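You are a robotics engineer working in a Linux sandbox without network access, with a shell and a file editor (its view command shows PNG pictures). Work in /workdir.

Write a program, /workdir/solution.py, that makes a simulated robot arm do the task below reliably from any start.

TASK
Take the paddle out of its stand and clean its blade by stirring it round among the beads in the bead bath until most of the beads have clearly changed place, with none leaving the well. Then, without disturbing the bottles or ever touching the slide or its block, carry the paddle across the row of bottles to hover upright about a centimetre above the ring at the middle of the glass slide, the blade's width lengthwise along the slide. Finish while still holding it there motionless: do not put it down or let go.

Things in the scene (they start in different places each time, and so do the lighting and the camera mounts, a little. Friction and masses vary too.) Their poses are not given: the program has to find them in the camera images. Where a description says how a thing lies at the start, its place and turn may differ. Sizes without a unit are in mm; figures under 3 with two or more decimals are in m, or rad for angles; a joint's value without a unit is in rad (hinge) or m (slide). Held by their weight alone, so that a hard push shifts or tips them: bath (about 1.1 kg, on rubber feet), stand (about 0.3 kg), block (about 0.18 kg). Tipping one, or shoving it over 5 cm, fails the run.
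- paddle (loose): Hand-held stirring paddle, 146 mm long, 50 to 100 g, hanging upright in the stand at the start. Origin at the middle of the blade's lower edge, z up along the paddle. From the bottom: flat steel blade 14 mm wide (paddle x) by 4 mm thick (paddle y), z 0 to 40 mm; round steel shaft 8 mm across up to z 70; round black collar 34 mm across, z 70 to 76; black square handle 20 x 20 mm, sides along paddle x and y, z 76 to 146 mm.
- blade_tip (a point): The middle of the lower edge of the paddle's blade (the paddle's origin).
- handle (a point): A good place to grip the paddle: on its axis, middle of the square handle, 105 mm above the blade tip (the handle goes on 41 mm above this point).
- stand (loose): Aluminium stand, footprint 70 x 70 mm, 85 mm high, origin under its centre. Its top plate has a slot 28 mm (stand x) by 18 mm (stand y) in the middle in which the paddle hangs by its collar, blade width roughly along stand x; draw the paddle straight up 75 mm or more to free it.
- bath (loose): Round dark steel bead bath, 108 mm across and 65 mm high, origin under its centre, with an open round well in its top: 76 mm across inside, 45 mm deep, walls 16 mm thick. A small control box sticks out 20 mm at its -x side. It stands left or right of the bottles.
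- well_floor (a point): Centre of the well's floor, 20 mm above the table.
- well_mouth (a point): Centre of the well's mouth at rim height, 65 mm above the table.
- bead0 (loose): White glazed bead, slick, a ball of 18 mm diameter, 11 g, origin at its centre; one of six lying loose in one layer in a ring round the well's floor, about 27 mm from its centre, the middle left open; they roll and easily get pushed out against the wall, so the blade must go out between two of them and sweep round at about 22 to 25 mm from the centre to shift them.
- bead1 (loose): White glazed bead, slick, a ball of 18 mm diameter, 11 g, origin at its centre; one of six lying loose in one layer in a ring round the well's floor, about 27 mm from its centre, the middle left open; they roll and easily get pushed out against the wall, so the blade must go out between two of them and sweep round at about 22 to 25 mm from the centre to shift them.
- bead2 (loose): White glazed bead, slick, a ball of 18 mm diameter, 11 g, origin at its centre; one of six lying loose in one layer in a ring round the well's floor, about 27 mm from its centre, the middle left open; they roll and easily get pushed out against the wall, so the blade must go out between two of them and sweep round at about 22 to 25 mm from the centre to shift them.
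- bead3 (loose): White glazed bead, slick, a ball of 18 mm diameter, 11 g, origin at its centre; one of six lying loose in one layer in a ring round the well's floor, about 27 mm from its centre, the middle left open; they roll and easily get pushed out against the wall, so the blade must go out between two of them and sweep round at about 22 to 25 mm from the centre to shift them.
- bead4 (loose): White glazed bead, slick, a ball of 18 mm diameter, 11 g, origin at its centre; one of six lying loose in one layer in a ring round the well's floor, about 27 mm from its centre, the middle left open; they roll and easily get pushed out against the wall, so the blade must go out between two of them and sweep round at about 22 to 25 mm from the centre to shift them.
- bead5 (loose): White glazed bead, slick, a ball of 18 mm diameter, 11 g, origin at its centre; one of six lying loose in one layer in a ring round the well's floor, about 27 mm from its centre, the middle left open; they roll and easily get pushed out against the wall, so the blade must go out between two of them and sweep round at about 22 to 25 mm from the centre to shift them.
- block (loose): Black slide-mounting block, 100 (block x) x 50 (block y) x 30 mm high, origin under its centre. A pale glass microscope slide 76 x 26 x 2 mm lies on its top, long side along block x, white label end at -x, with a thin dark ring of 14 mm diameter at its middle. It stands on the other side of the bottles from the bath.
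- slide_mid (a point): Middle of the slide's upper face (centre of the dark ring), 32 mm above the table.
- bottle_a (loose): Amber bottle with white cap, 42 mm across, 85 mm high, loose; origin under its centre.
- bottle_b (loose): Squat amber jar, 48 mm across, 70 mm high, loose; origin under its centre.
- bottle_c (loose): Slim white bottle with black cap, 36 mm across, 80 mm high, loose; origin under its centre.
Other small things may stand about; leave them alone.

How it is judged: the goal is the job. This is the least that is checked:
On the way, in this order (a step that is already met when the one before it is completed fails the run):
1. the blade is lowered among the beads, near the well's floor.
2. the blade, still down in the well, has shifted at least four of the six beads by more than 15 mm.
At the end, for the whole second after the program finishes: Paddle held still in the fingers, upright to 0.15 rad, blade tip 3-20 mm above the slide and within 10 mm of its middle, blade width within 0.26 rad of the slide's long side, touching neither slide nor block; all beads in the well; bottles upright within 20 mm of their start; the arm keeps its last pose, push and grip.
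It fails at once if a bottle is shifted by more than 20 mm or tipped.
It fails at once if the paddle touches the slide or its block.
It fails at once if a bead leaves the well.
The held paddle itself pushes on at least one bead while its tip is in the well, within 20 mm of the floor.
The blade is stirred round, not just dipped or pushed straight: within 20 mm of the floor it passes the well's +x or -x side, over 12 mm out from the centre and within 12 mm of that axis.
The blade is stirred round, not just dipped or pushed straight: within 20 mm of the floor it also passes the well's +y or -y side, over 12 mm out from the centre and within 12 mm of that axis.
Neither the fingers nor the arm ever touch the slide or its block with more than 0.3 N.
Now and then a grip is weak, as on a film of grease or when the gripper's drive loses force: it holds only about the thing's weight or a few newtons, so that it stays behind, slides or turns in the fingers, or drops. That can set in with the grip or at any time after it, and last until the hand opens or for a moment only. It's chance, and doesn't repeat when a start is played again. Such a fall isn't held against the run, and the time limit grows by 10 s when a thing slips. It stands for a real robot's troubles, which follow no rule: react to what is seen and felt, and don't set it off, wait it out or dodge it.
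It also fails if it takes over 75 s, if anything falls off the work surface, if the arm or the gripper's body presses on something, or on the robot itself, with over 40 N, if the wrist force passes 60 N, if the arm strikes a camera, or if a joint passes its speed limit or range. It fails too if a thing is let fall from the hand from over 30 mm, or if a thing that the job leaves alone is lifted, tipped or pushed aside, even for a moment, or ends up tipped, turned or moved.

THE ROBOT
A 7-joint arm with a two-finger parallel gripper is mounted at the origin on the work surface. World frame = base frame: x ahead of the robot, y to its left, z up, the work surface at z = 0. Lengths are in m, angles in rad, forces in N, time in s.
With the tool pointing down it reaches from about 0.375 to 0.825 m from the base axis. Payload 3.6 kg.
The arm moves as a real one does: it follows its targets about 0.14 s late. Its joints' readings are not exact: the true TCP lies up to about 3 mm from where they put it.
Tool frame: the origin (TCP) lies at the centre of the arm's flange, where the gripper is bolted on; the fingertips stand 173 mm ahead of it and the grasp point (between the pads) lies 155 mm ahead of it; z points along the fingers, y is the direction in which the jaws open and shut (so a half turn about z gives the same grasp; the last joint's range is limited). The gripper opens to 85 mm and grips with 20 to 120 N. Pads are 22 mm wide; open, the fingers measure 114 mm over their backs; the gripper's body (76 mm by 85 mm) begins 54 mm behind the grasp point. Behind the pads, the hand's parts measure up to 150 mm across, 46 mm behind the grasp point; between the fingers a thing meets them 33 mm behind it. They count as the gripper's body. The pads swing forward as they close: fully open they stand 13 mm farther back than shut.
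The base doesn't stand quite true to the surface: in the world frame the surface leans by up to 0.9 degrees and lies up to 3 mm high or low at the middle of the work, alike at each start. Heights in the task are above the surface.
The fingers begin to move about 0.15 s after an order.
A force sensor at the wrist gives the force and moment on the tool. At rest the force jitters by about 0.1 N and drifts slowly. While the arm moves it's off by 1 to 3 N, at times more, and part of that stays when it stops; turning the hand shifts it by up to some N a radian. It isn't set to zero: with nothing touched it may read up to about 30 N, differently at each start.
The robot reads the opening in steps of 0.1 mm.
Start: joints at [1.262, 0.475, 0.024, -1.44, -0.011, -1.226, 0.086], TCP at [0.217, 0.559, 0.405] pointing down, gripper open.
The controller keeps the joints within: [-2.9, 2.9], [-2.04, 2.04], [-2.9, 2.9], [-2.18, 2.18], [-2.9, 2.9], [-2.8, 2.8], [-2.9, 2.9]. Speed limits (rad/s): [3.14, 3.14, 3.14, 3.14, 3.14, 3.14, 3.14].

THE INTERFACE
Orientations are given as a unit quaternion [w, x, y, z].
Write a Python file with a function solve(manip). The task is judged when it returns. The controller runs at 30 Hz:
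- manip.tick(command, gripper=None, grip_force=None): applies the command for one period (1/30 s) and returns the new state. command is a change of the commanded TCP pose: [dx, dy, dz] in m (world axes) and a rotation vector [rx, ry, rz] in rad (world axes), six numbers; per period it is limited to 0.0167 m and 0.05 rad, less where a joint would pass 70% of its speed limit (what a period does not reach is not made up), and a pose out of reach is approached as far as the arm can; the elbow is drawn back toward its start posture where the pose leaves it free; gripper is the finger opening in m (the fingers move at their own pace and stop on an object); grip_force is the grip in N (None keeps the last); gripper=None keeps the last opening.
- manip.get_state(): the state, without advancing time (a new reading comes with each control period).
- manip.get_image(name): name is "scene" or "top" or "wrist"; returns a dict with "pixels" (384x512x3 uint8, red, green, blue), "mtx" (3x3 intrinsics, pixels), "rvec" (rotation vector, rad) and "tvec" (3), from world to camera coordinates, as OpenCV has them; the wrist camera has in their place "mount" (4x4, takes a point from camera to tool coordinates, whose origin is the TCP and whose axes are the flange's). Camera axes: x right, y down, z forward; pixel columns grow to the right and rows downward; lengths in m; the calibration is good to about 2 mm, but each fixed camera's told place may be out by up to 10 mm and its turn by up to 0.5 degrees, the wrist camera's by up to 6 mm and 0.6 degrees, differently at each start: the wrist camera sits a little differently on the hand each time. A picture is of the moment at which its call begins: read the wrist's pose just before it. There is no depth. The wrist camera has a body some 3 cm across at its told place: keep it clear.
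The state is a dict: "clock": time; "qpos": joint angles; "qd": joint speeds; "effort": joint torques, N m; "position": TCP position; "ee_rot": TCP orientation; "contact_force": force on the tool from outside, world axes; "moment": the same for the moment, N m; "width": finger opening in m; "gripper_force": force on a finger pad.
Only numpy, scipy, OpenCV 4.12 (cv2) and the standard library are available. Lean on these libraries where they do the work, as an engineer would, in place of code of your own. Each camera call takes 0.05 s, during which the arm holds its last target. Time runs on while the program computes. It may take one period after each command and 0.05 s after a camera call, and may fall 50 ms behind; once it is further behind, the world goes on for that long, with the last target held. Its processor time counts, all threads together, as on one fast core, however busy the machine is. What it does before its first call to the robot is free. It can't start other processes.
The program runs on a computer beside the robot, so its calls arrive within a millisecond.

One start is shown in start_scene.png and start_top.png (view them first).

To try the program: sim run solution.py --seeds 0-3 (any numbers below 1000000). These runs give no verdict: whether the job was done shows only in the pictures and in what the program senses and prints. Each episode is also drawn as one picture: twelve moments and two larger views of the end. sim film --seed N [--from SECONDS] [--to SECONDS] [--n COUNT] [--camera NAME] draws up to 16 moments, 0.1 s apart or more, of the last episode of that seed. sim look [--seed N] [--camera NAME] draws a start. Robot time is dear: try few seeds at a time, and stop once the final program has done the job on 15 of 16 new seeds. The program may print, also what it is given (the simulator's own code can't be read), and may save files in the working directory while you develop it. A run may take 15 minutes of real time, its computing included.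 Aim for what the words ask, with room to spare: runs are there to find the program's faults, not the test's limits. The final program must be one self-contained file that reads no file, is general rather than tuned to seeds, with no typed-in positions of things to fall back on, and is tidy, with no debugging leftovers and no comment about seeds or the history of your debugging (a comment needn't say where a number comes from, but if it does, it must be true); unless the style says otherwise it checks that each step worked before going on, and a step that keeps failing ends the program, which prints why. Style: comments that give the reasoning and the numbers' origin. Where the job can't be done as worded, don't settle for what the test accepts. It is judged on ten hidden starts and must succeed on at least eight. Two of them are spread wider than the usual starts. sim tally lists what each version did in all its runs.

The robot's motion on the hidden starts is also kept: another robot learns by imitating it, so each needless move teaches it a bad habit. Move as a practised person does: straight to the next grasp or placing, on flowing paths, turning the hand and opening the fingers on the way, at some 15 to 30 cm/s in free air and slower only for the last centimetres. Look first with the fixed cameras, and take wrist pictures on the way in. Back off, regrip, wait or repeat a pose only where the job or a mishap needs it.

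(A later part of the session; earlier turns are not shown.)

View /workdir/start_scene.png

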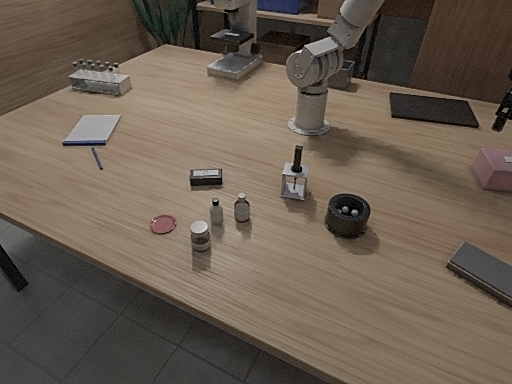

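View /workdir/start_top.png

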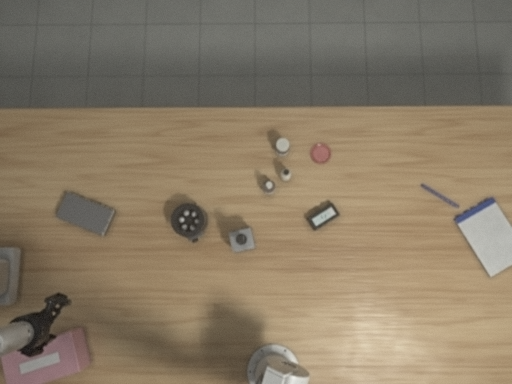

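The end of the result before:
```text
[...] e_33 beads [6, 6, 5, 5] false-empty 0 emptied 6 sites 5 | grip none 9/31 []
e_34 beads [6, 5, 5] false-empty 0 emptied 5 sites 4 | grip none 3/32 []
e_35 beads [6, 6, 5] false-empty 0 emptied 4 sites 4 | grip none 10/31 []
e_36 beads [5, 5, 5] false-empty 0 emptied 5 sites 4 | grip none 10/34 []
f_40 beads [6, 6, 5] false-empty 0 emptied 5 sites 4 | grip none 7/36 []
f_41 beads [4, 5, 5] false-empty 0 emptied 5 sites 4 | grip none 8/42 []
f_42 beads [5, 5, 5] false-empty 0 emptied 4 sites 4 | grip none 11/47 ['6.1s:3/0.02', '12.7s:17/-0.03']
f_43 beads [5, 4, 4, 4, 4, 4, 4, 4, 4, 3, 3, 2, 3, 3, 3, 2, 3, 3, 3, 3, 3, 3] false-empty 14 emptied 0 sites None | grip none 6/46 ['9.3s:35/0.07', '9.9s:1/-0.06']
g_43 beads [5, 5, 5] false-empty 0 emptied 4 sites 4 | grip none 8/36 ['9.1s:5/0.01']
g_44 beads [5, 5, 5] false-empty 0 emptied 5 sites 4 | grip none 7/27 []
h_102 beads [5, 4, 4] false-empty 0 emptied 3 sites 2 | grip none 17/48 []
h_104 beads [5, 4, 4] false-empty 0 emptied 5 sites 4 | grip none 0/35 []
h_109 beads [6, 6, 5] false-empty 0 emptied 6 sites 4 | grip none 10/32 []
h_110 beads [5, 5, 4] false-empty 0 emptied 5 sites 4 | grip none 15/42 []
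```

```bash
cd /workdir && awk 'length>100' solution.py; wc -l solution.py; cat solution.py | sed -n 1,420p
```

```bash
cd /workdir && sed -n 421,900p solution.py
```

```text
879 solution.py
"""Take the paddle from its stand, stir the bead bath, and hover over the slide's ring.

The top camera finds stand, bath and block to a centimetre or two. On each approach the
wrist camera fits the thing's known edges to about a millimetre, and it also watches how
the paddle sits in the fingers. Motion is a sum of overlapping smooth strokes, so corners
are rounded and corrections blend in without a stop. Lengths in m, angles in rad.
"""
import cv2
import numpy as np
from scipy.optimize import least_squares
from scipy.spatial.transform import Rotation

cv2.setNumThreads(1)

# Sizes from the task description.
TOP = {"stand": 0.085, "bath": 0.065, "block": 0.032}   # height of the face that is fitted
HANG = 0.085 - 0.070     # blade tip above the table while the collar rests on the stand
FLOOR = 0.020            # the well's floor
BEAD_R = 0.009
PAD_Z = 0.155            # grasp point ahead of the flange

# Choices.
GRIP_AT = 0.122          # above the tip: the handle's end stays 9 mm short of the palm
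OPENING = 0.050          # 15 mm of room on each side of the handle
GRIP_FORCE = 60.0
FIRM = 0.75 * GRIP_FORCE  # a sound grip reads within a tenth of the force asked for
CARRY = 0.118            # tip height in transit: some 30 mm over the bottles and the stand
STIR_Z = FLOOR + 0.005   # clear of the floor, yet below the beads' equator (9 mm)
# The stirring loop is an ellipse. Where the blade points at the wall it is 25 mm out, as the task
# advises. Where the blade comes round to lie along the wall it must be on the beads' own track
# (38 - 9 mm), or its flat wedges them against the wall and shoves the bath; the wedge starts
# early, so the long axis is skewed ahead of that place. The blade's corner keeps 3 mm of room.
STIR_LOOP, STIR_SKEW = np.array([0.029, 0.0245]), -0.4
STIR_RATE = 2.6          # rad/s, 7 cm/s at the blade
HOVER = 0.011            # "about a centimetre"
SPEED, TURN_RATE = 0.27, 0.9   # cruising, in m/s and rad/s
SEARCH = 0.028           # the top camera may be out by 10 mm plus 0.5 degrees at 1.2 m,
                         # and the fit to its coarse pixels by some 5 mm more
DT = 1 / 30
LAG = 0.14               # the arm follows its targets this late


class Failure(Exception):
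    """A step cannot be done; the program ends and says why."""


class Mishap(Exception):
    """Something went wrong that backing off and trying again may mend."""


class Contact(Mishap):
    """The wrist feels a push where none was expected."""


class Slip(Mishap):
    """The grip does not hold the paddle."""


# ---------------------------------------------------------------- geometry

def rot_z(a):
    c, s = np.cos(a), np.sin(a)
    return np.array([[c, -s, 0], [s, c, 0], [0, 0, 1]])


def rot_y(a):
    c, s = np.cos(a), np.sin(a)
    return np.array([[c, 0, s], [0, 1, 0], [-s, 0, c]])


def hand_rotation(yaw, pitch):
    return rot_z(yaw) @ rot_y(pitch) @ np.diag([1.0, -1.0, -1.0])


def tool_pose(state):
    pose = np.eye(4)
    pose[:3, :3] = Rotation.from_quat(state["ee_rot"], scalar_first=True).as_matrix()
    pose[:3, 3] = state["position"]
    return pose


def on_table(pose, points):
    """World points of an upright thing with pose (x, y, z, yaw)."""
    return points @ rot_z(pose[3]).T + pose[:3]


def in_hand(grip, points):
    """Tool-frame points of the held paddle, whose blade's width is along the jaws' travel.

    grip is (x, y, z, tilt): where the handle's GRIP_AT point is, and how far the paddle has
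    turned about the jaws' axis, the only turn that two flat pads allow.
    """
    axes = rot_y(grip[3]) @ np.array([[0, 1, 0], [1, 0, 0], [0, 0, -1]])
    return (points - [0, 0, GRIP_AT]) @ axes.T + grip[:3]


def jaw_yaw(axis, near, xy):
    """The hand yaw nearest to `near` that lays the jaws' travel along the direction `axis`.

    The last joint is central when the yaw equals the bearing from the base; 2.5 rad from
    there leaves 0.4 rad of its range spare.
    """
    yaws = axis + np.pi / 2 + np.pi * np.arange(-3, 3)
    yaws = yaws[abs(yaws - np.arctan2(xy[1], xy[0])) < 2.5]
    return yaws[np.argmin(abs(yaws - near))]


# Edge models are rows of (point, unit tangent) in the thing's own frame.

def line(a, b, n):
    a, b = np.array(a, float), np.array(b, float)
    points = a + np.linspace(0.1, 0.9, n)[:, None] * (b - a)
    return np.hstack([points, np.tile((b - a) / np.linalg.norm(b - a), (n, 1))])


def rectangle(size_x, size_y, z, n):
    corners = [(i * size_x / 2, j * size_y / 2, z) for i, j in ((1, 1), (-1, 1), (-1, -1), (1, -1))]
    return np.vstack([line(corners[k - 1], corners[k], n) for k in range(4)])


def arc(radius, z, n, middle=0.0, span=2 * np.pi):
    a = middle + span * ((np.arange(n) + 0.5) / n - 0.5)
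    c, s = np.cos(a), np.sin(a)
    return np.c_[radius * c, radius * s, np.full(n, z), -s, c, np.zeros(n)]


# Measured in wrist pictures: the stand's top plate is 59.5 mm along the slot and 70 mm across
# it, the bath's bevelled rim reads 53.6 mm in radius, and a pad's tip ends 9.25 mm toward the
# camera. Open pads are 85.4 mm apart, as the gripper reads; the rest is from the task
# description (their tips at 173 - 13 mm).
EDGES = {
    "stand": rectangle(0.0595, 0.070, TOP["stand"], 12),
    "bath": np.vstack([arc(0.0536, TOP["bath"], 44), arc(0.038, TOP["bath"], 24)]),
    "block": rectangle(0.076, 0.026, TOP["block"], 12),
}
# Share of a model's points that must find an edge. The handle hides part of the stand's plate,
# and the bath's inner rim is dark on dark.
SUPPORT = {"stand": 0.63, "bath": 0.5, "block": 0.75}
PADS = np.vstack([edge for s in (1, -1) for edge in (
    line((-0.009, s * 0.0427, 0.160), (0.008, s * 0.0427, 0.160), 10),
    line((0.00925, s * 0.0437, 0.160), (0.00925, s * 0.0497, 0.160), 8),
    line((-0.011, s * 0.0427, 0.157), (-0.011, s * 0.0427, 0.144), 6))])
# What the camera sees of the held paddle: the handle's end, the collar's front and the blade
# tip, each drawn in by the half millimetre that its bevel takes off the outline.
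HANDLE_END = line((-0.008, -0.0096, 0.1456), (0.008, -0.0096, 0.1456), 12)
HELD = np.vstack([HANDLE_END, arc(0.0166, 0.0705, 20, np.pi / 2, 2.7),
                  line((-0.006, 0.0015, 0), (0.006, 0.0015, 0), 6)])
NOMINAL_GRIP = np.array([0, 0, PAD_Z, 0])


# ---------------------------------------------------------------- seeing

# Edges are located in linear light: in the gamma-coded picture bright faces spread by 0.3 px,
# which would read as 3 mm of height.
LINEAR = ((np.arange(256) / 255) ** 2.2).astype(np.float32)


class View:
    """One picture and the pose it was taken from."""

    def __init__(self, image, tool=None, mount=None):
        self.rgb, self.mtx, self.tool, self.mount = image["pixels"], image["mtx"], tool, mount
        # Brightness, and red minus blue, which tells wood from grey metal that is as bright.
        self.light = cv2.transform(cv2.LUT(self.rgb, LINEAR),
                                   np.float32([[1 / 3, 1 / 3, 1 / 3], [0.8, 0, -0.8]]))
        if tool is None:
            self.rot = cv2.Rodrigues(np.asarray(image["rvec"], float))[0]
            self.eye = -self.rot.T @ image["tvec"]
        else:
            camera = tool @ mount
            self.rot, self.eye = camera[:3, :3].T, camera[:3, 3]

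    def pixel(self, in_camera):
        q = in_camera @ self.mtx.T
        return q[..., :2] / q[..., 2:]

    def project(self, points):
        return self.pixel((points - self.eye) @ self.rot.T)

    def project_tool(self, points, mount=None):
        mount = self.mount if mount is None else mount
        return self.pixel((points - mount[:3, 3]) @ mount[:3, :3])

    def plan(self, corner, size, z, cell):
        """The picture redrawn as a map of the level plane at height z."""
        plane = np.array([[cell, 0, corner[0]], [0, cell, corner[1]], [0, 0, z]])
        plane[:, 2] -= self.eye
        return cv2.warpPerspective(self.rgb, self.mtx @ self.rot @ plane, size,
                                   flags=cv2.INTER_LINEAR | cv2.WARP_INVERSE_MAP,
                                   borderMode=cv2.BORDER_REPLICATE)

    def sample(self, uv):
        uv = uv.astype(np.float32)
        return cv2.remap(self.light, uv[..., 0], uv[..., 1], cv2.INTER_LINEAR,
                         borderMode=cv2.BORDER_REPLICATE)

    def hidden(self, points, grip):
        """Which world points lie behind the shut fingers or the held paddle in this picture."""
        outline = np.vstack([arc(0.018, 0.070, 16)[:, :3], rectangle(0.018, 0.006, 0, 2)[:, :3]])
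        fingers = np.array([[0.011, -0.02, 0.173], [0.011, 0.02, 0.173],
                            [0.02, 0.08, 0.10], [0.02, -0.08, 0.10]])
        mask = np.zeros(self.rgb.shape[:2], np.uint8)
        mask[int(self.project_tool(np.array([0.011, 0, 0.135]))[1]):] = 1   # knuckles and body
        for part in (in_hand(grip, outline), fingers):
            cv2.fillConvexPoly(mask, cv2.convexHull(self.project_tool(part).astype(np.int32)), 1)
        uv = self.project(points).astype(np.float32).reshape(-1, points.shape[-2], 2)
        behind = cv2.remap(mask, uv[..., 0], uv[..., 1], cv2.INTER_NEAREST, borderValue=1)
        return behind.reshape(points.shape[:-1]) > 0

    def snap(self, uv, normal, reach):
        """The strongest edge within `reach` pixels along each normal, and its contrast."""
        steps = np.arange(-reach - 1, reach + 1.01, 0.5)
        rays = uv[:, None] + steps[:, None] * normal[:, None]
        along = (normal[:, ::-1] * [-1.5, 1.5])[:, None]
        profile = (self.sample(rays - along) + self.sample(rays) + self.sample(rays + along)) / 3
        contrast = np.linalg.norm(profile[:, 3:] - profile[:, :-3], axis=2)
        contrast /= profile[..., 0].mean(axis=1, keepdims=True) + 0.01
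        steps = (steps[3:] + steps[:-3]) / 2
        peak = 1 + np.argmax((contrast * np.exp(-0.5 * (steps / reach) ** 2))[:, 1:-1], axis=1)
        a, b, c = (contrast[np.arange(len(uv)), peak + k] for k in (-1, 0, 1))
        fraction = np.clip(0.5 * (a - c) / np.minimum(a - 2 * b + c, -1e-6), -1, 1)  # parabola
        return uv + (steps[peak] + 0.5 * fraction)[:, None] * normal, b

    def fit(self, project, edges, guess, spread, reaches):
        """Parameters x near `guess` that lay project(x, points) on the picture's edges.

        Also returns the support: the share of model points with an edge within 0.8 px.
        """
        guess, spread = np.array(guess, float), np.array(spread, float)
        points, shift = edges[:, :3], np.zeros(len(guess))
        for reach in reaches:
            uv, normal = outline_of(project, guess + shift * spread, edges)
            found, contrast = self.snap(uv, normal, reach)
            weight, scale = np.minimum(contrast / 0.3, 1), reach / 4

            def misses(s):
                return ((project(guess + s * spread, points) - found) * normal).sum(axis=1)

            def cost(s):   # Cauchy loss on the edges only, so stray ones cannot outvote the prior
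                r = misses(s)
                return np.r_[weight * scale * np.sign(r) * np.sqrt(np.log1p((r / scale) ** 2)), s]

            shift = least_squares(cost, shift, method="lm", ftol=1e-3,
                                  max_nfev=5 * (len(guess) + 1)).x
        return guess + shift * spread, np.mean((abs(misses(shift)) < 0.8) & (contrast > 0.12))

    def fit_on_table(self, edges, guess, spread, reaches):
        return self.fit(lambda x, p: self.project(on_table(x, p)), edges, guess, spread, reaches)


def outline_of(project, x, edges):
    """Pixels of a model's edge points, and the edges' unit normals in the picture."""
    uv = project(x, edges[:, :3])
    tangent = project(x, edges[:, :3] + 1e-4 * edges[:, 3:]) - uv
    return uv, tangent[..., ::-1] * [1, -1] / np.linalg.norm(tangent, axis=-1, keepdims=True)


def sketch(name, yaw, cell):
    """A thing from above as two maps: log brightness and warmth, both relative to the wood."""
    n = int({"bath": 0.068, "stand": 0.056, "block": 0.062}[name] / cell)
    x, y = np.meshgrid(*[np.arange(-n, n + 1) * cell] * 2)
    u, v = abs(x * np.cos(yaw) + y * np.sin(yaw)), abs(y * np.cos(yaw) - x * np.sin(yaw))
    r = np.hypot(x, y)
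    layers = {"bath": [(r < 0.054, -0.8), ((r > 0.018) & (r < 0.032), -0.4)],
              "stand": [((u < 0.033) & (v < 0.033), -0.1), (r < 0.017, -0.9)],
              "block": [((u < 0.050) & (v < 0.025), -0.9), ((u < 0.038) & (v < 0.013), 0.15)]}
    picture = np.full(x.shape + (2,), (0, 0.9), np.float32)
    for region, brightness in layers[name]:
        picture[region] = brightness, 0.25
    return cv2.GaussianBlur(picture, (0, 0), 0.8)


def tones(rgb):
    """Log brightness and warmth (log red over blue, which shadows hardly change)."""
    rgb = rgb.astype(np.float32) + 8
    return np.dstack([np.log(rgb @ np.ones(3, np.float32)), np.log(rgb[..., 0] / rgb[..., 2])])


def search(view, name, yaws, taken):
    """The pose at which a thing's sketch best matches the table within the arm's reach ahead.

    The places of the things in `taken` are left out, as in glare they can look much alike.
    """
    corner, cell = np.array([0.24, -0.60]), 0.004
    maps = tones(view.plan(corner, (165, 300), TOP[name], cell))
    wood = np.median(maps[::4, ::4], axis=(0, 1))
    maps = np.dstack([np.clip(maps[..., 0] - wood[0], -1, 0.2),
                      np.clip(maps[..., 1] / wood[1], 0.25, 0.9)])
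    matches = []
    for yaw in yaws:
        template = sketch(name, yaw, cell)
        scores = cv2.matchTemplate(maps, template, cv2.TM_CCOEFF_NORMED)
        origin = corner + len(template) // 2 * cell
        for other in taken:
            cv2.circle(scores, np.rint((other[:2] - origin) / cell).astype(int).tolist(), 12, 0, -1)
        _, score, _, at = cv2.minMaxLoc(scores)
        matches.append((score, np.r_[origin + np.array(at) * cell, 0, yaw]))
    score, pose = max(matches, key=lambda match: match[0])
    if score < 0.5:   # the things themselves correlate at 0.6 to 0.9
        raise Failure(f"the top camera does not show the {name}")
    return pose


def slide_edges(view, name, edges, guess, within, yaws, cell):
    """The pose, at most `within` from `guess`, that puts most model points on edges.

    Shadows mislead a sketch by a centimetre, too far for a local fit, so every shift is tried.
    """
    n, m = round((within + 0.058) / cell), round(within / cell)
    plan = view.plan(guess[:2] - n * cell, (2 * n + 1,) * 2, guess[2] + TOP[name], cell)
    maps = cv2.GaussianBlur(tones(plan) * np.float32([1, 2]), (0, 0), 0.8)
    slope_y, slope_x = np.gradient(maps, axis=(0, 1))
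    best, pose = -1, guess
    for yaw in yaws:
        cells = np.rint(edges[:, :3] @ rot_z(yaw).T / cell).astype(int) + n
        votes = 0
        for (i, j, _), (tx, ty, _) in zip(cells, np.float32(edges[:, 3:] @ rot_z(yaw).T)):
            window = np.s_[j - m:j + m + 1, i - m:i + m + 1]
            across = abs(slope_x[window] * ty - slope_y[window] * tx)
            votes = votes + np.tanh((across[..., 0] + across[..., 1]) / 0.15)
        _, score, _, at = cv2.minMaxLoc(votes)
        if score > best:
            best, pose = score, np.r_[guess[:2] + (np.array(at) - m) * cell, guess[2], yaw]
    return pose


def fit_thing(view, name, guess, within, grip=None):
    """Edge fit of stand, bath or slide, leaving out what the hand hides: pose and support."""
    edges, wrist = EDGES[name], view.tool is not None
    points = on_table(guess, edges[:, :3])
    keep = np.ones(len(edges), bool) if grip is None else ~view.hidden(points, grip)
    if name == "bath" and wrist:   # where the outer wall shows, it blurs the rim
        outward = (points - guess[:3])[:, :2] / 0.054
        facing = (outward * (view.eye - points)[:, :2]).sum(axis=1) > -0.010
        keep &= ~(facing & (np.linalg.norm(outward, axis=1) > 0.9))
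    if keep.mean() < 0.33:
        return guess, 0.0
    if within:
        turns = np.array([0] if name == "bath" else [-0.05, 0, 0.05])
        guess = slide_edges(view, name, edges[keep], guess, within, guess[3] + turns,
                            0.001 if wrist else 0.002)
    spread = [0.005, 0.005, 0.003 if wrist else 0.0005, 0.1]
    return view.fit_on_table(edges[keep], guess, spread, (3, 2, 2) if wrist else (2, 1.5))


def fit_stand(view, guess, within, margin):
    """The stand's oblong plate shows which way the blade lies, so try it turned across too."""
    pose, support = fit_thing(view, "stand", guess, within)
    across, across_support = fit_thing(view, "stand", guess + [0, 0, 0, np.pi / 2], within)
    return (across, across_support) if across_support > support + margin else (pose, support)


def survey(view):
    """Poses of stand, bath and block, as good as the top camera's calibration."""
    block = search(view, "block", np.radians(np.arange(0, 180, 12)), [])
    stand = search(view, "stand", np.radians(np.arange(-45, 45, 11.25)), [block])
    bath = search(view, "bath", [0], [block, stand])
    return {"stand": fit_stand(view, stand, 0.004, 0.0)[0],
            "bath": fit_thing(view, "bath", bath, 0.020)[0],
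            "block": fit_thing(view, "block", block, 0.006)[0]}


def calibrate_wrist(image):
    """The wrist camera's true mount, from where it sees the fully open pads."""
    def moved(x):
        mount = image["mount"].copy()
        mount[:3, 3] += x[:3]
        mount[:3, :3] = cv2.Rodrigues(x[3:])[0] @ mount[:3, :3]
        return mount

    view = View(image, np.eye(4), image["mount"])
    x, support = view.fit(lambda x, p: view.project_tool(p, moved(x)), PADS, np.zeros(6),
                          [0.004] * 6, (18, 8, 3, 2))
    if support < 0.7:
        raise Failure("the wrist camera does not show the finger pads where they should be")
    return moved(x)


def sight_hanging(view, stand):
    """Pose of the paddle hanging in the stand, from its handle's end and collar, or None."""
    guess = stand + [0, 0, HANG, 0]
    to_eye = view.eye - guess[:3]
    facing = np.arctan2(to_eye[1], to_eye[0]) - guess[3]
    edges = np.vstack([rectangle(0.0194, 0.0194, 0.1456, 7), arc(0.0166, 0.0705, 16, facing, 2.8)])
    pose, support = view.fit_on_table(edges, guess, [0.003, 0.003, 0.0005, 0.1], (8, 4, 2))
    return pose if support > 0.5 else None


def fit_grip(view, guess, spread, reaches):
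    return view.fit(lambda x, p: view.project_tool(in_hand(x, p)), HELD, guess, spread, reaches)


def sight_grip(view, last):
    """How the paddle sits in the fingers now, or None if the picture does not tell.

    The camera looks along the paddle and can hardly tell sliding from a sideways shift; but
    weight and beads make it slide or turn, so its sideways place is taken as fixed.
    """
    spread = [1e-6, 0.001, 0.003, 0.03]
    grip, support = fit_grip(view, last, spread, (4, 2))
    if support > 0.75:
        return grip
    # Against the dark bath only the handle's end shows, but if that is in place nothing moved.
    uv, normal = outline_of(lambda x, p: view.project_tool(in_hand(x, p)), last, HANDLE_END)
    found, contrast = view.snap(uv, normal, 3)
    if np.mean((np.linalg.norm(found - uv, axis=1) < 1.5) & (contrast > 0.3)) > 0.7:
        return None
    # Otherwise score every slide and turn.
    best, start = 0, last
    places = np.array([[[last[0], last[1], z]] for z in PAD_Z + np.arange(-0.009, 0.040, 0.0008)])
    for tilt in np.arange(-0.5, 0.51, 0.02):
        uv, normal = outline_of(
            lambda x, p: view.project_tool(in_hand(x, p) + places), [0, 0, 0, tilt], HELD[::2])
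        a, b = view.sample(uv + 2 * normal)[..., 0], view.sample(uv - 2 * normal)[..., 0]
        scores = np.minimum(abs(a - b) / (a + b + 0.02), 0.4).mean(axis=1)
        if scores.max() > best:
            best, start = scores.max(), np.r_[places[scores.argmax(), 0], tilt]
    other, other_support = fit_grip(view, start, spread, (3, 2))
    return other if other_support > max(support + 0.2, 0.65) else None
```

```text

def find_beads(view, bath, grip):
    """The beads that show, as xy from the well's centre, and a map of where one would show.

    Beads are discs brighter than what is round them in a map of their plane, 1 mm a cell.
    """
    n, z = 50, bath[2] + FLOOR + BEAD_R
    xy = np.dstack(np.meshgrid(*[np.arange(-n, n + 1) * 0.001] * 2))
    points = np.dstack([bath[:2] + xy, np.full(xy.shape[:2], z)])
    rays = view.eye - points
    at_rim = xy + rays[..., :2] * (TOP["bath"] - FLOOR - BEAD_R) / rays[..., 2:]
    shows = ~view.hidden(points, grip) & (np.linalg.norm(at_rim, axis=2) < 0.038)
    plan = view.plan(bath[:2] - n * 0.001, (2 * n + 1,) * 2, z, 0.001)
    bright, r = np.log(plan.mean(axis=2) + 15), np.hypot(*np.mgrid[-13:14, -13:14])

    def mean_over(region):   # of what shows only, or a shiny floor by the dark hand is a bead
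        total, count = (cv2.filter2D(m * shows, -1, region * 1.0) for m in (bright, 1.0))
        return total / np.maximum(count, 1)

    score = mean_over(r < 8) - mean_over((r > 10) & (r < 13))
    score[~shows | (abs(np.linalg.norm(xy, axis=2) - 0.027) > 0.005)] = 0   # the beads' ring
    beads = []
    while len(beads) < 6 and score.max() > 0.2:
        column, row = cv2.minMaxLoc(score)[3]
        beads.append(xy[row, column])
        cv2.circle(score, (column, row), 15, 0, -1)
    return np.reshape(beads, (-1, 2)), shows


def check_sites(view, bath, sites, grip):
    """Which of the beads' first places are seen to be empty, and which to hold a bead."""
    beads, shows = find_beads(view, bath, grip)
    column, row = np.rint(sites.T * 1000).astype(int) + len(shows) // 2
    in_view = cv2.blur(np.float32(shows), (11, 11))[row, column] > 0.6
    gaps = np.linalg.norm(sites[:, None] - beads, axis=2).min(axis=1, initial=np.inf)
    return in_view & (gaps > 0.016), gaps < BEAD_R   # the task asks for shifts over 15 mm


# ---------------------------------------------------------------- moving

# The planned pose. To stir, the TCP goes OUT from (X, Y) (1 is on the loop) at ANGLE.
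X, Y, Z, YAW, PITCH, OUT, ANGLE = range(7)
POSE, LEVEL = [X, Y, Z, YAW, PITCH], [X, Y, YAW, PITCH]


def progress(t, duration, ramp):
    """Share of a stroke done at time t: cosine-shaped speed ramps with a cruise between."""
    def covered(s):
        s = max(s, 0)
        return s - ramp / 2 if s > ramp else (s - ramp / np.pi * np.sin(np.pi * s / ramp)) / 2

    return (covered(t) - covered(t - duration + ramp)) / (duration - ramp)


class Arm:
    """Plays a sum of strokes; `goal` is where they all end."""

    def __init__(self, manip):
        self.manip, self.state = manip, manip.get_state()
        heading = tool_pose(self.state)[:2, 0]
        self.pose = np.r_[self.state["position"], np.arctan2(heading[1], heading[0]), 0, 0, 0]
        self.goal, self.strokes, self.now = self.pose.copy(), [], 0.0
        self.sent_at, self.sent_rot = self.target()
        self.velocity, self.opening, self.extra = np.zeros(7), None, 0.0

    def target(self):
        p = self.pose
        swing = np.r_[p[OUT] * STIR_LOOP * [np.cos(p[ANGLE]), np.sin(p[ANGLE])], 0]
        return p[:3] + rot_z(p[YAW] + STIR_SKEW) @ swing, hand_rotation(p[YAW], p[PITCH])

    def stroke(self, axes, values, duration, ramp=0.6):
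        """Start moving the given axes to `values`, on top of what is under way."""
        change = np.zeros(7)
        change[axes] = values - self.goal[axes]
        self.goal += change
        self.strokes.append((self.now, duration, min(ramp, duration / 2), change))
        return self.now + duration

    def travel(self, pose, least=0.5):
        """Start a level move at cruising speed, turning on the way; returns when it will end."""
        change = pose - self.goal[:5]
        cruise = max(np.hypot(*change[:2]) / SPEED, abs(change[3:]).max() / TURN_RATE)
        duration = cruise + 0.6 if cruise > 0.6 else 2 * np.sqrt(0.6 * cruise)
        return self.stroke(LEVEL, pose[LEVEL], max(duration, least))

    def halt(self, gently):
        """Drop all strokes. Gently, level motion runs out in 0.3 s so as not to jolt the paddle."""
        self.pose[:3], self.pose[OUT] = self.sent_at, 0
        change = np.zeros(7)
        change[LEVEL] = 0.3 * self.velocity[LEVEL] * gently
        self.goal = self.pose + change / 2
        self.strokes = [(self.now - 0.3, 0.6, 0.3, change)]   # the second half of a stroke

    def anchor(self):
        """At rest, count on from the measured place, which takes out any standing error."""
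        error = self.state["position"] - self.sent_at
        for position in (self.sent_at, self.pose, self.goal):
            position[:3] += error

    def tick(self, lead=0.0):
        period, self.extra = DT + self.extra + lead, 0.0
        self.now += period
        self.strokes = [s for s in self.strokes if self.now < s[0] + s[1]]
        pose = self.goal.copy()
        for start, duration, ramp, change in self.strokes:
            pose -= change * (1 - progress(self.now - start, duration, ramp))
        self.pose, self.velocity = pose, (pose - self.pose) / period
        at, rot = self.target()
        step, turn = at - self.sent_at, Rotation.from_matrix(rot @ self.sent_rot.T).as_rotvec()
        # Stay inside the controller's limits, as it does not make up what it cuts off. The last
        # joint (0.073 rad a period) must do the turn and also undo the base's swing.
        swing = (at[0] * step[1] - at[1] * step[0]) / (at[:2] @ at[:2])
        share = 1 / max(1, np.linalg.norm(step) / 0.0155, np.linalg.norm(turn) / 0.048,
                        abs(turn[2] - swing) / 0.06)
        self.sent_at = self.sent_at + share * step
        self.sent_rot = Rotation.from_rotvec(share * turn).as_matrix() @ self.sent_rot
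        self.state = self.manip.tick(share * np.r_[step, turn], gripper=self.opening,
                                     grip_force=GRIP_FORCE)

    def picture(self, mount):
        """A wrist picture in passing; the steps before and after it share out its 0.05 s."""
        self.tick(lead=0.02)
        self.extra = 0.02
        return View(self.manip.get_image("wrist"), tool_pose(self.state), mount)


# ---------------------------------------------------------------- the job

class Job:
    def __init__(self, manip):
        self.arm = Arm(manip)
        self.poses = survey(View(manip.get_image("top")))
        self.mount = calibrate_wrist(manip.get_image("wrist"))
        self.sighted = set()     # things whose pose is from the wrist camera
        self.hanging = None      # the paddle's pose while it is in the stand
        self.grip = None         # its pose in the fingers while it is held
        self.slips = 0           # how often it has been seen to move in this grip
        self.firm_at = 0.0       # when the pads last pressed with full force
        self.trusted = True      # False while a grip known to be bad is being dealt with
        self.force_zero = self.force_limit = None
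        self.stirred = False

    # -- sensing on the move

    def wait(self, until):
        """Let the strokes play until the given time, minding the grip and the wrist force."""
        arm = self.arm
        while arm.now < until - DT / 2:
            arm.tick()
            if self.grip is not None and arm.state["width"] < 0.012:
                self.grip = None
                raise Slip("the paddle has left the fingers")
            if arm.state["gripper_force"] > FIRM or self.grip is None:
                self.firm_at = arm.now
            elif self.trusted and arm.now > self.firm_at + 0.4:
                raise Slip("the gripper has lost its force")
            push = np.linalg.norm(arm.state["contact_force"] - self.force_zero)
            if self.force_limit and push > self.force_limit:
                raise Contact(f"the wrist felt an unexpected {push:.0f} N")

    def guard(self, limit):
        """Stop on a change of wrist force over `limit`; mere motion shows as up to 10 N."""
        self.force_zero, self.force_limit = self.arm.state["contact_force"].copy(), limit

    def look(self):
        """Take a wrist picture and, if the paddle is held, follow how it sits in the fingers.

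        After a small slip the hand simply aims anew. A fresh grip is called for when the paddle
        keeps moving, leans far, or has slid so far that the handle's end is well inside the pads.
        """
        view = self.arm.picture(self.mount)
        grip = None if self.grip is None else sight_grip(view, self.grip)
        if grip is not None:
            _, _, slid, turned = grip - self.grip
            if abs(slid) < 0.002 and abs(turned) < 0.04:   # noise: average it
                self.grip = self.grip + (grip - self.grip) / 3
            else:
                self.grip, self.slips = grip, self.slips + 1
                print(f"the paddle slid {slid * 1e3:.0f} mm and turned {turned:.2f} rad")
            if self.trusted and (self.slips > 2 or abs(grip[3]) > 0.2 or grip[2] > PAD_Z + 0.018):
                raise Slip("the grip does not hold")
        return view

    def locate(self, view, name, within=SEARCH):
        """Update a thing's pose from a wrist picture; False if it does not show well."""
        if name == "stand" and not self.sighted:   # only clear evidence overrules the top camera
            pose, support = fit_stand(view, self.poses[name], within, 0.15)
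        else:
            pose, support = fit_thing(view, name, self.poses[name], within, self.grip)
        found = support > SUPPORT[name]
        if found:
            if not self.sighted:   # most of the top camera's error is common to all three things
                error = pose[:3] - self.poses[name][:3]
                for other in self.poses.values():
                    other[:3] += error
            self.poses[name] = pose
            self.sighted.add(name)
        return found

    def tip(self):
        tool = tool_pose(self.arm.state)
        return tool[:3, :3] @ in_hand(self.grip, np.zeros(3)) + tool[:3, 3]

    # -- ways of moving

    def hand_for(self, tip, yaw):
        """The hand pose that puts the blade tip at `tip` with the paddle upright."""
        grip = NOMINAL_GRIP if self.grip is None else self.grip
        pitch = grip[3] if abs(grip[3]) > 0.04 else 0.0
        return np.r_[tip - hand_rotation(yaw, pitch) @ in_hand(grip, np.zeros(3)), yaw, pitch]

    def approach(self, name, aim, see):
        """Travel over a thing and come down to the hand pose aim(), refining it by see(view).

        The descent is two overlapping halves. The first starts on the rough pose, before the
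        level move is over; the second, which goes in close, starts only once the thing has been
        seen and the hand is nearly over it. Returns the time at which it will end.
        """
        arm = self.arm
        arrival = arm.travel(aim())
        while arm.now < arrival - 1.3 and self.grip is not None:
            self.wait(arm.now + 0.5)
            self.look()
        self.wait(arrival - 0.65)
        drop = aim()[Z] - arm.goal[Z]
        half = 0.5 + 4 * abs(drop)   # 0.9 s for each half of the usual 10 cm
        start, down, seen = arm.now, np.inf, False
        arm.stroke([Z], arm.goal[Z] + drop / 2, half)
        while arm.now < down - 0.45:
            next_look = arm.now + 0.225
            seen |= see(self.look())
            arm.travel(aim(), least=0.45)
            if down < np.inf:
                arm.stroke([Z], aim()[Z], 0.45)
            self.wait(next_look)
            left = arm.goal - arm.pose
            over = np.hypot(left[X], left[Y]) < 0.02 and abs(left[[YAW, PITCH]]).max() < 0.1
            if down == np.inf and seen and over and arm.now > start + 0.4 * half:
                down = arm.stroke([Z], aim()[Z], half)
            if not seen and arm.now > start + 2:
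                raise Mishap(f"the wrist camera cannot make out the {name}")
        return down

    def rise(self, clear):
        """Start up to carrying height; return once the tip's target is above height `clear`."""
        arm = self.arm
        table = np.mean([self.poses[name][2] for name in self.sighted])
        height = self.hand_for(np.array([0, 0, table + CARRY]), 0)[Z]
        arm.stroke([Z], height, 0.95)
        next_look = arm.now + 0.3
        while arm.pose[Z] < height - (CARRY - clear):
            self.wait(arm.now + DT)
            if arm.now > next_look:
                self.look()
                next_look = arm.now + 0.2

    def settle(self):
        """Wait, 0.6 s at most, until the blade tip moves at under 5 mm/s."""
        for _ in range(6):
            before = self.tip()
            self.wait(self.arm.now + 0.1)
            if np.linalg.norm(self.tip() - before) < 0.0005:
                return

    # -- the steps

    def take(self):
        """Grip the handle and draw the paddle out of the stand."""
        arm = self.arm

        def see(view):
            if not self.locate(view, "stand"):
                return False
            paddle = sight_hanging(view, self.poses["stand"])
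            if paddle is not None:
                self.hanging = paddle
                arm.opening = OPENING   # only now, as narrowed fingers hide the view ahead
            return paddle is not None

        def aim():
            paddle = self.poses["stand"] + [0, 0, HANG, 0] if self.hanging is None else self.hanging
            return self.hand_for(paddle[:3], jaw_yaw(paddle[3], arm.goal[YAW], paddle))

        self.guard(20)
        down = self.approach("paddle in its stand", aim, see)
        self.wait(down - 0.1)    # the fingers take 0.35 s to arrive, longer than the arm lags
        self.guard(30)           # closing pads swing forward and press the collar on the stand
        arm.opening = 0.0
        while arm.state["width"] > 0.030 and arm.now < down + 0.7:
            self.wait(arm.now + DT)
        arm.anchor()             # the last moment at rest and free of contact
        while arm.state["gripper_force"] < FIRM and arm.now < down + 0.7:
            self.wait(arm.now + DT)
        if arm.state["gripper_force"] < FIRM or not 0.015 < arm.state["width"] < 0.024:
            raise Slip("the fingers did not close firmly on the 20 mm handle")
        # The paddle still hangs upright, so this picture can refine all four numbers of the grip.
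        view = arm.picture(self.mount)
        x, _, z = (self.hanging[:3] + [0, 0, GRIP_AT] - view.tool[:3, 3]) @ view.tool[:3, :3]
        grip, support = fit_grip(view, [x, 0, z, 0], [0.001, 0.001, 0.001, 0.007], (5, 3, 2))
        self.grip = grip if support > 0.6 else np.array([x, 0, z, 0])
        self.trusted, self.slips = True, 0
        self.rise(TOP["stand"] + 0.005)

    def stir(self):
        """Dip in the open middle, go out between two beads and sweep them round."""
        arm = self.arm
        block = self.poses["block"]
        yaw = (arm.goal[YAW] + jaw_yaw(block[3], arm.goal[YAW], block)) / 2   # half the turn due
        sites = np.zeros((0, 2))

        def aim():
            return self.hand_for(self.poses["bath"][:3] + [0, 0, STIR_Z], yaw)

        def see(view):
            nonlocal sites
            if not self.locate(view, "bath"):
                return False
            beads, _ = find_beads(view, self.poses["bath"], self.grip)
            if len(beads) >= len(sites):
                sites = beads
            return len(sites) >= 3

        self.guard(20)
        down = self.approach("bath and its beads", aim, see)
        # Leave the middle by the gap that the blade meets most nearly edge-on.
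        angles = np.sort(np.arctan2(sites[:, 1], sites[:, 0])) - yaw
        widths = np.diff(angles, append=angles[0] + 2 * np.pi)
        gaps = angles + np.minimum(widths, 1.2) / 2   # a wider gap may hold an unseen bead
        shut = widths < 0.8                           # beads 22 mm apart leave no room for it
        arm.goal[ANGLE] = gaps[np.argmin(abs(np.cos(gaps)) + shut)] - STIR_SKEW
        self.wait(down - 0.15)
        self.wait(arm.stroke([OUT], 1.0, 0.55) - 0.25)

        # One and a half turns leave the train of beads well away from where they began.
        filled, emptied, ramp = np.ones(len(sites), bool), 0, 0.35
        for sweep in (3 * np.pi, 2 * np.pi, 2 * np.pi):
            end = arm.stroke([ANGLE], arm.goal[ANGLE] + sweep, sweep / STIR_RATE + ramp, ramp)
            while arm.now < end - ramp - 0.25:
                self.wait(arm.now + 0.17)
                view = self.look()
                self.locate(view, "bath", within=0)
                if abs(aim() - arm.goal[POSE]).max() > 0.002:   # a nudged bath or a slip
                    arm.stroke(POSE, aim(), 0.4)
                empty, full = check_sites(view, self.poses["bath"], sites, self.grip)
                emptied += np.sum(filled & empty)
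                filled = (filled | full) & ~empty
            self.wait(end - ramp)
            # The hand hides half the ring. But the beads run in single file, so by the third
            # time that one is swept out of its place the others have been driven on ahead.
            print(f"saw a bead swept from its place {emptied} times")
            if emptied >= 3:
                break
        else:
            raise Failure("the beads do not change place")
        self.stirred = True
        self.wait(arm.stroke([OUT], 0.0, 0.7) - 0.5)   # ease off the beads before rising
        self.rise(TOP["bath"] + 0.015)

    def hover(self):
        """Carry the paddle over the bottles and hold it above the ring."""
        arm = self.arm

        def aim():
            block = self.poses["block"]
            return self.hand_for(block[:3] + [0, 0, TOP["block"] + HOVER],
                                 jaw_yaw(block[3], arm.goal[YAW], block))

        self.guard(20)
        down = self.approach("slide", aim, lambda view: self.locate(view, "block"))
        for _ in range(3):
            self.wait(down + LAG)
            self.settle()
            self.locate(self.look(), "block")
            off = self.tip() - self.poses["block"][:3] - [0, 0, TOP["block"]]
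            firm = arm.state["gripper_force"] > FIRM
            if np.hypot(*off[:2]) < 0.004 and abs(off[2] - HOVER) < 0.004 and firm:
                print(f"holding the blade {off[2] * 1e3:.1f} mm above the slide, "
                      f"{np.hypot(*off[:2]) * 1e3:.1f} mm from the ring's centre")
                return
            arm.anchor()
            down = arm.stroke(POSE, aim(), 0.5)
        raise Failure("the blade does not settle over the ring")

    # -- mishaps

    def over_stand(self, point, within):
        return np.linalg.norm(point[:2] - self.poses["stand"][:2]) < within

    def put_back(self):
        """Hang the paddle in the stand again, the one place where it can be gripped afresh."""
        arm = self.arm

        def aim():
            stand = self.poses["stand"]
            return self.hand_for(stand[:3] + [0, 0, HANG + 0.002],
                                 jaw_yaw(stand[3], arm.goal[YAW], stand))

        def in_slot():
            return self.over_stand(self.tip(), 0.015) and self.tip()[2] < TOP["stand"] - 0.020

        if not in_slot():   # the slot leaves 5 mm of play, so arrive before going down
            self.rise(CARRY - 0.015)
            arrival = arm.travel(aim())
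            while arm.now < arrival:
                self.wait(arm.now + 0.3)
                self.look()
        self.guard(8)   # only a slow descent follows
        try:   # the stand's place is known; these pictures are for the grip
            self.wait(self.approach("stand", aim, lambda view: True) + LAG)
        except Contact:
            if not (in_slot() and self.tip()[2] < HANG + 0.015):   # else the collar has landed
                raise
            arm.halt(gently=False)
        self.grip = None

    def let_go(self):
        """Open the fingers and back off far enough for the camera to see the handle."""
        arm = self.arm
        arm.opening, self.force_limit = OPENING, None
        self.wait(arm.now + 0.25)
        height = self.hand_for(self.poses["stand"][:3] + [0, 0, HANG + 0.055], 0)[Z]
        self.wait(arm.stroke([Z], max(height, arm.goal[Z]), 0.6) - 0.1)

    def recover(self, mishap):
        """Get back to where the unfinished step can be begun again."""
        self.arm.halt(gently=isinstance(mishap, Slip))
        self.force_limit = None
        if isinstance(mishap, Slip):
            self.trusted = False
        if self.grip is not None and self.trusted:
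            return self.rise(CARRY - 0.015)
        if self.grip is not None:
            self.put_back()
        elif isinstance(mishap, Slip) and not self.over_stand(self.arm.pose, 0.06):
            raise Failure("the paddle has fallen away from its stand, where it cannot be picked up")
        self.let_go()

    def run(self):
        mishap = None
        for _ in range(6):
            try:
                if mishap:
                    self.recover(mishap)
                if self.grip is None:
                    self.take()
                if not self.stirred:
                    self.stir()
                return self.hover()
            except Mishap as error:
                mishap = error
                print(f"{mishap} at {self.arm.state['clock']:.1f} s")
        raise Failure(f"too many mishaps, the last being that {mishap}")


def solve(manip):
    try:
        Job(manip).run()
    except Failure as reason:
        print(f"stopped: {reason}")
```

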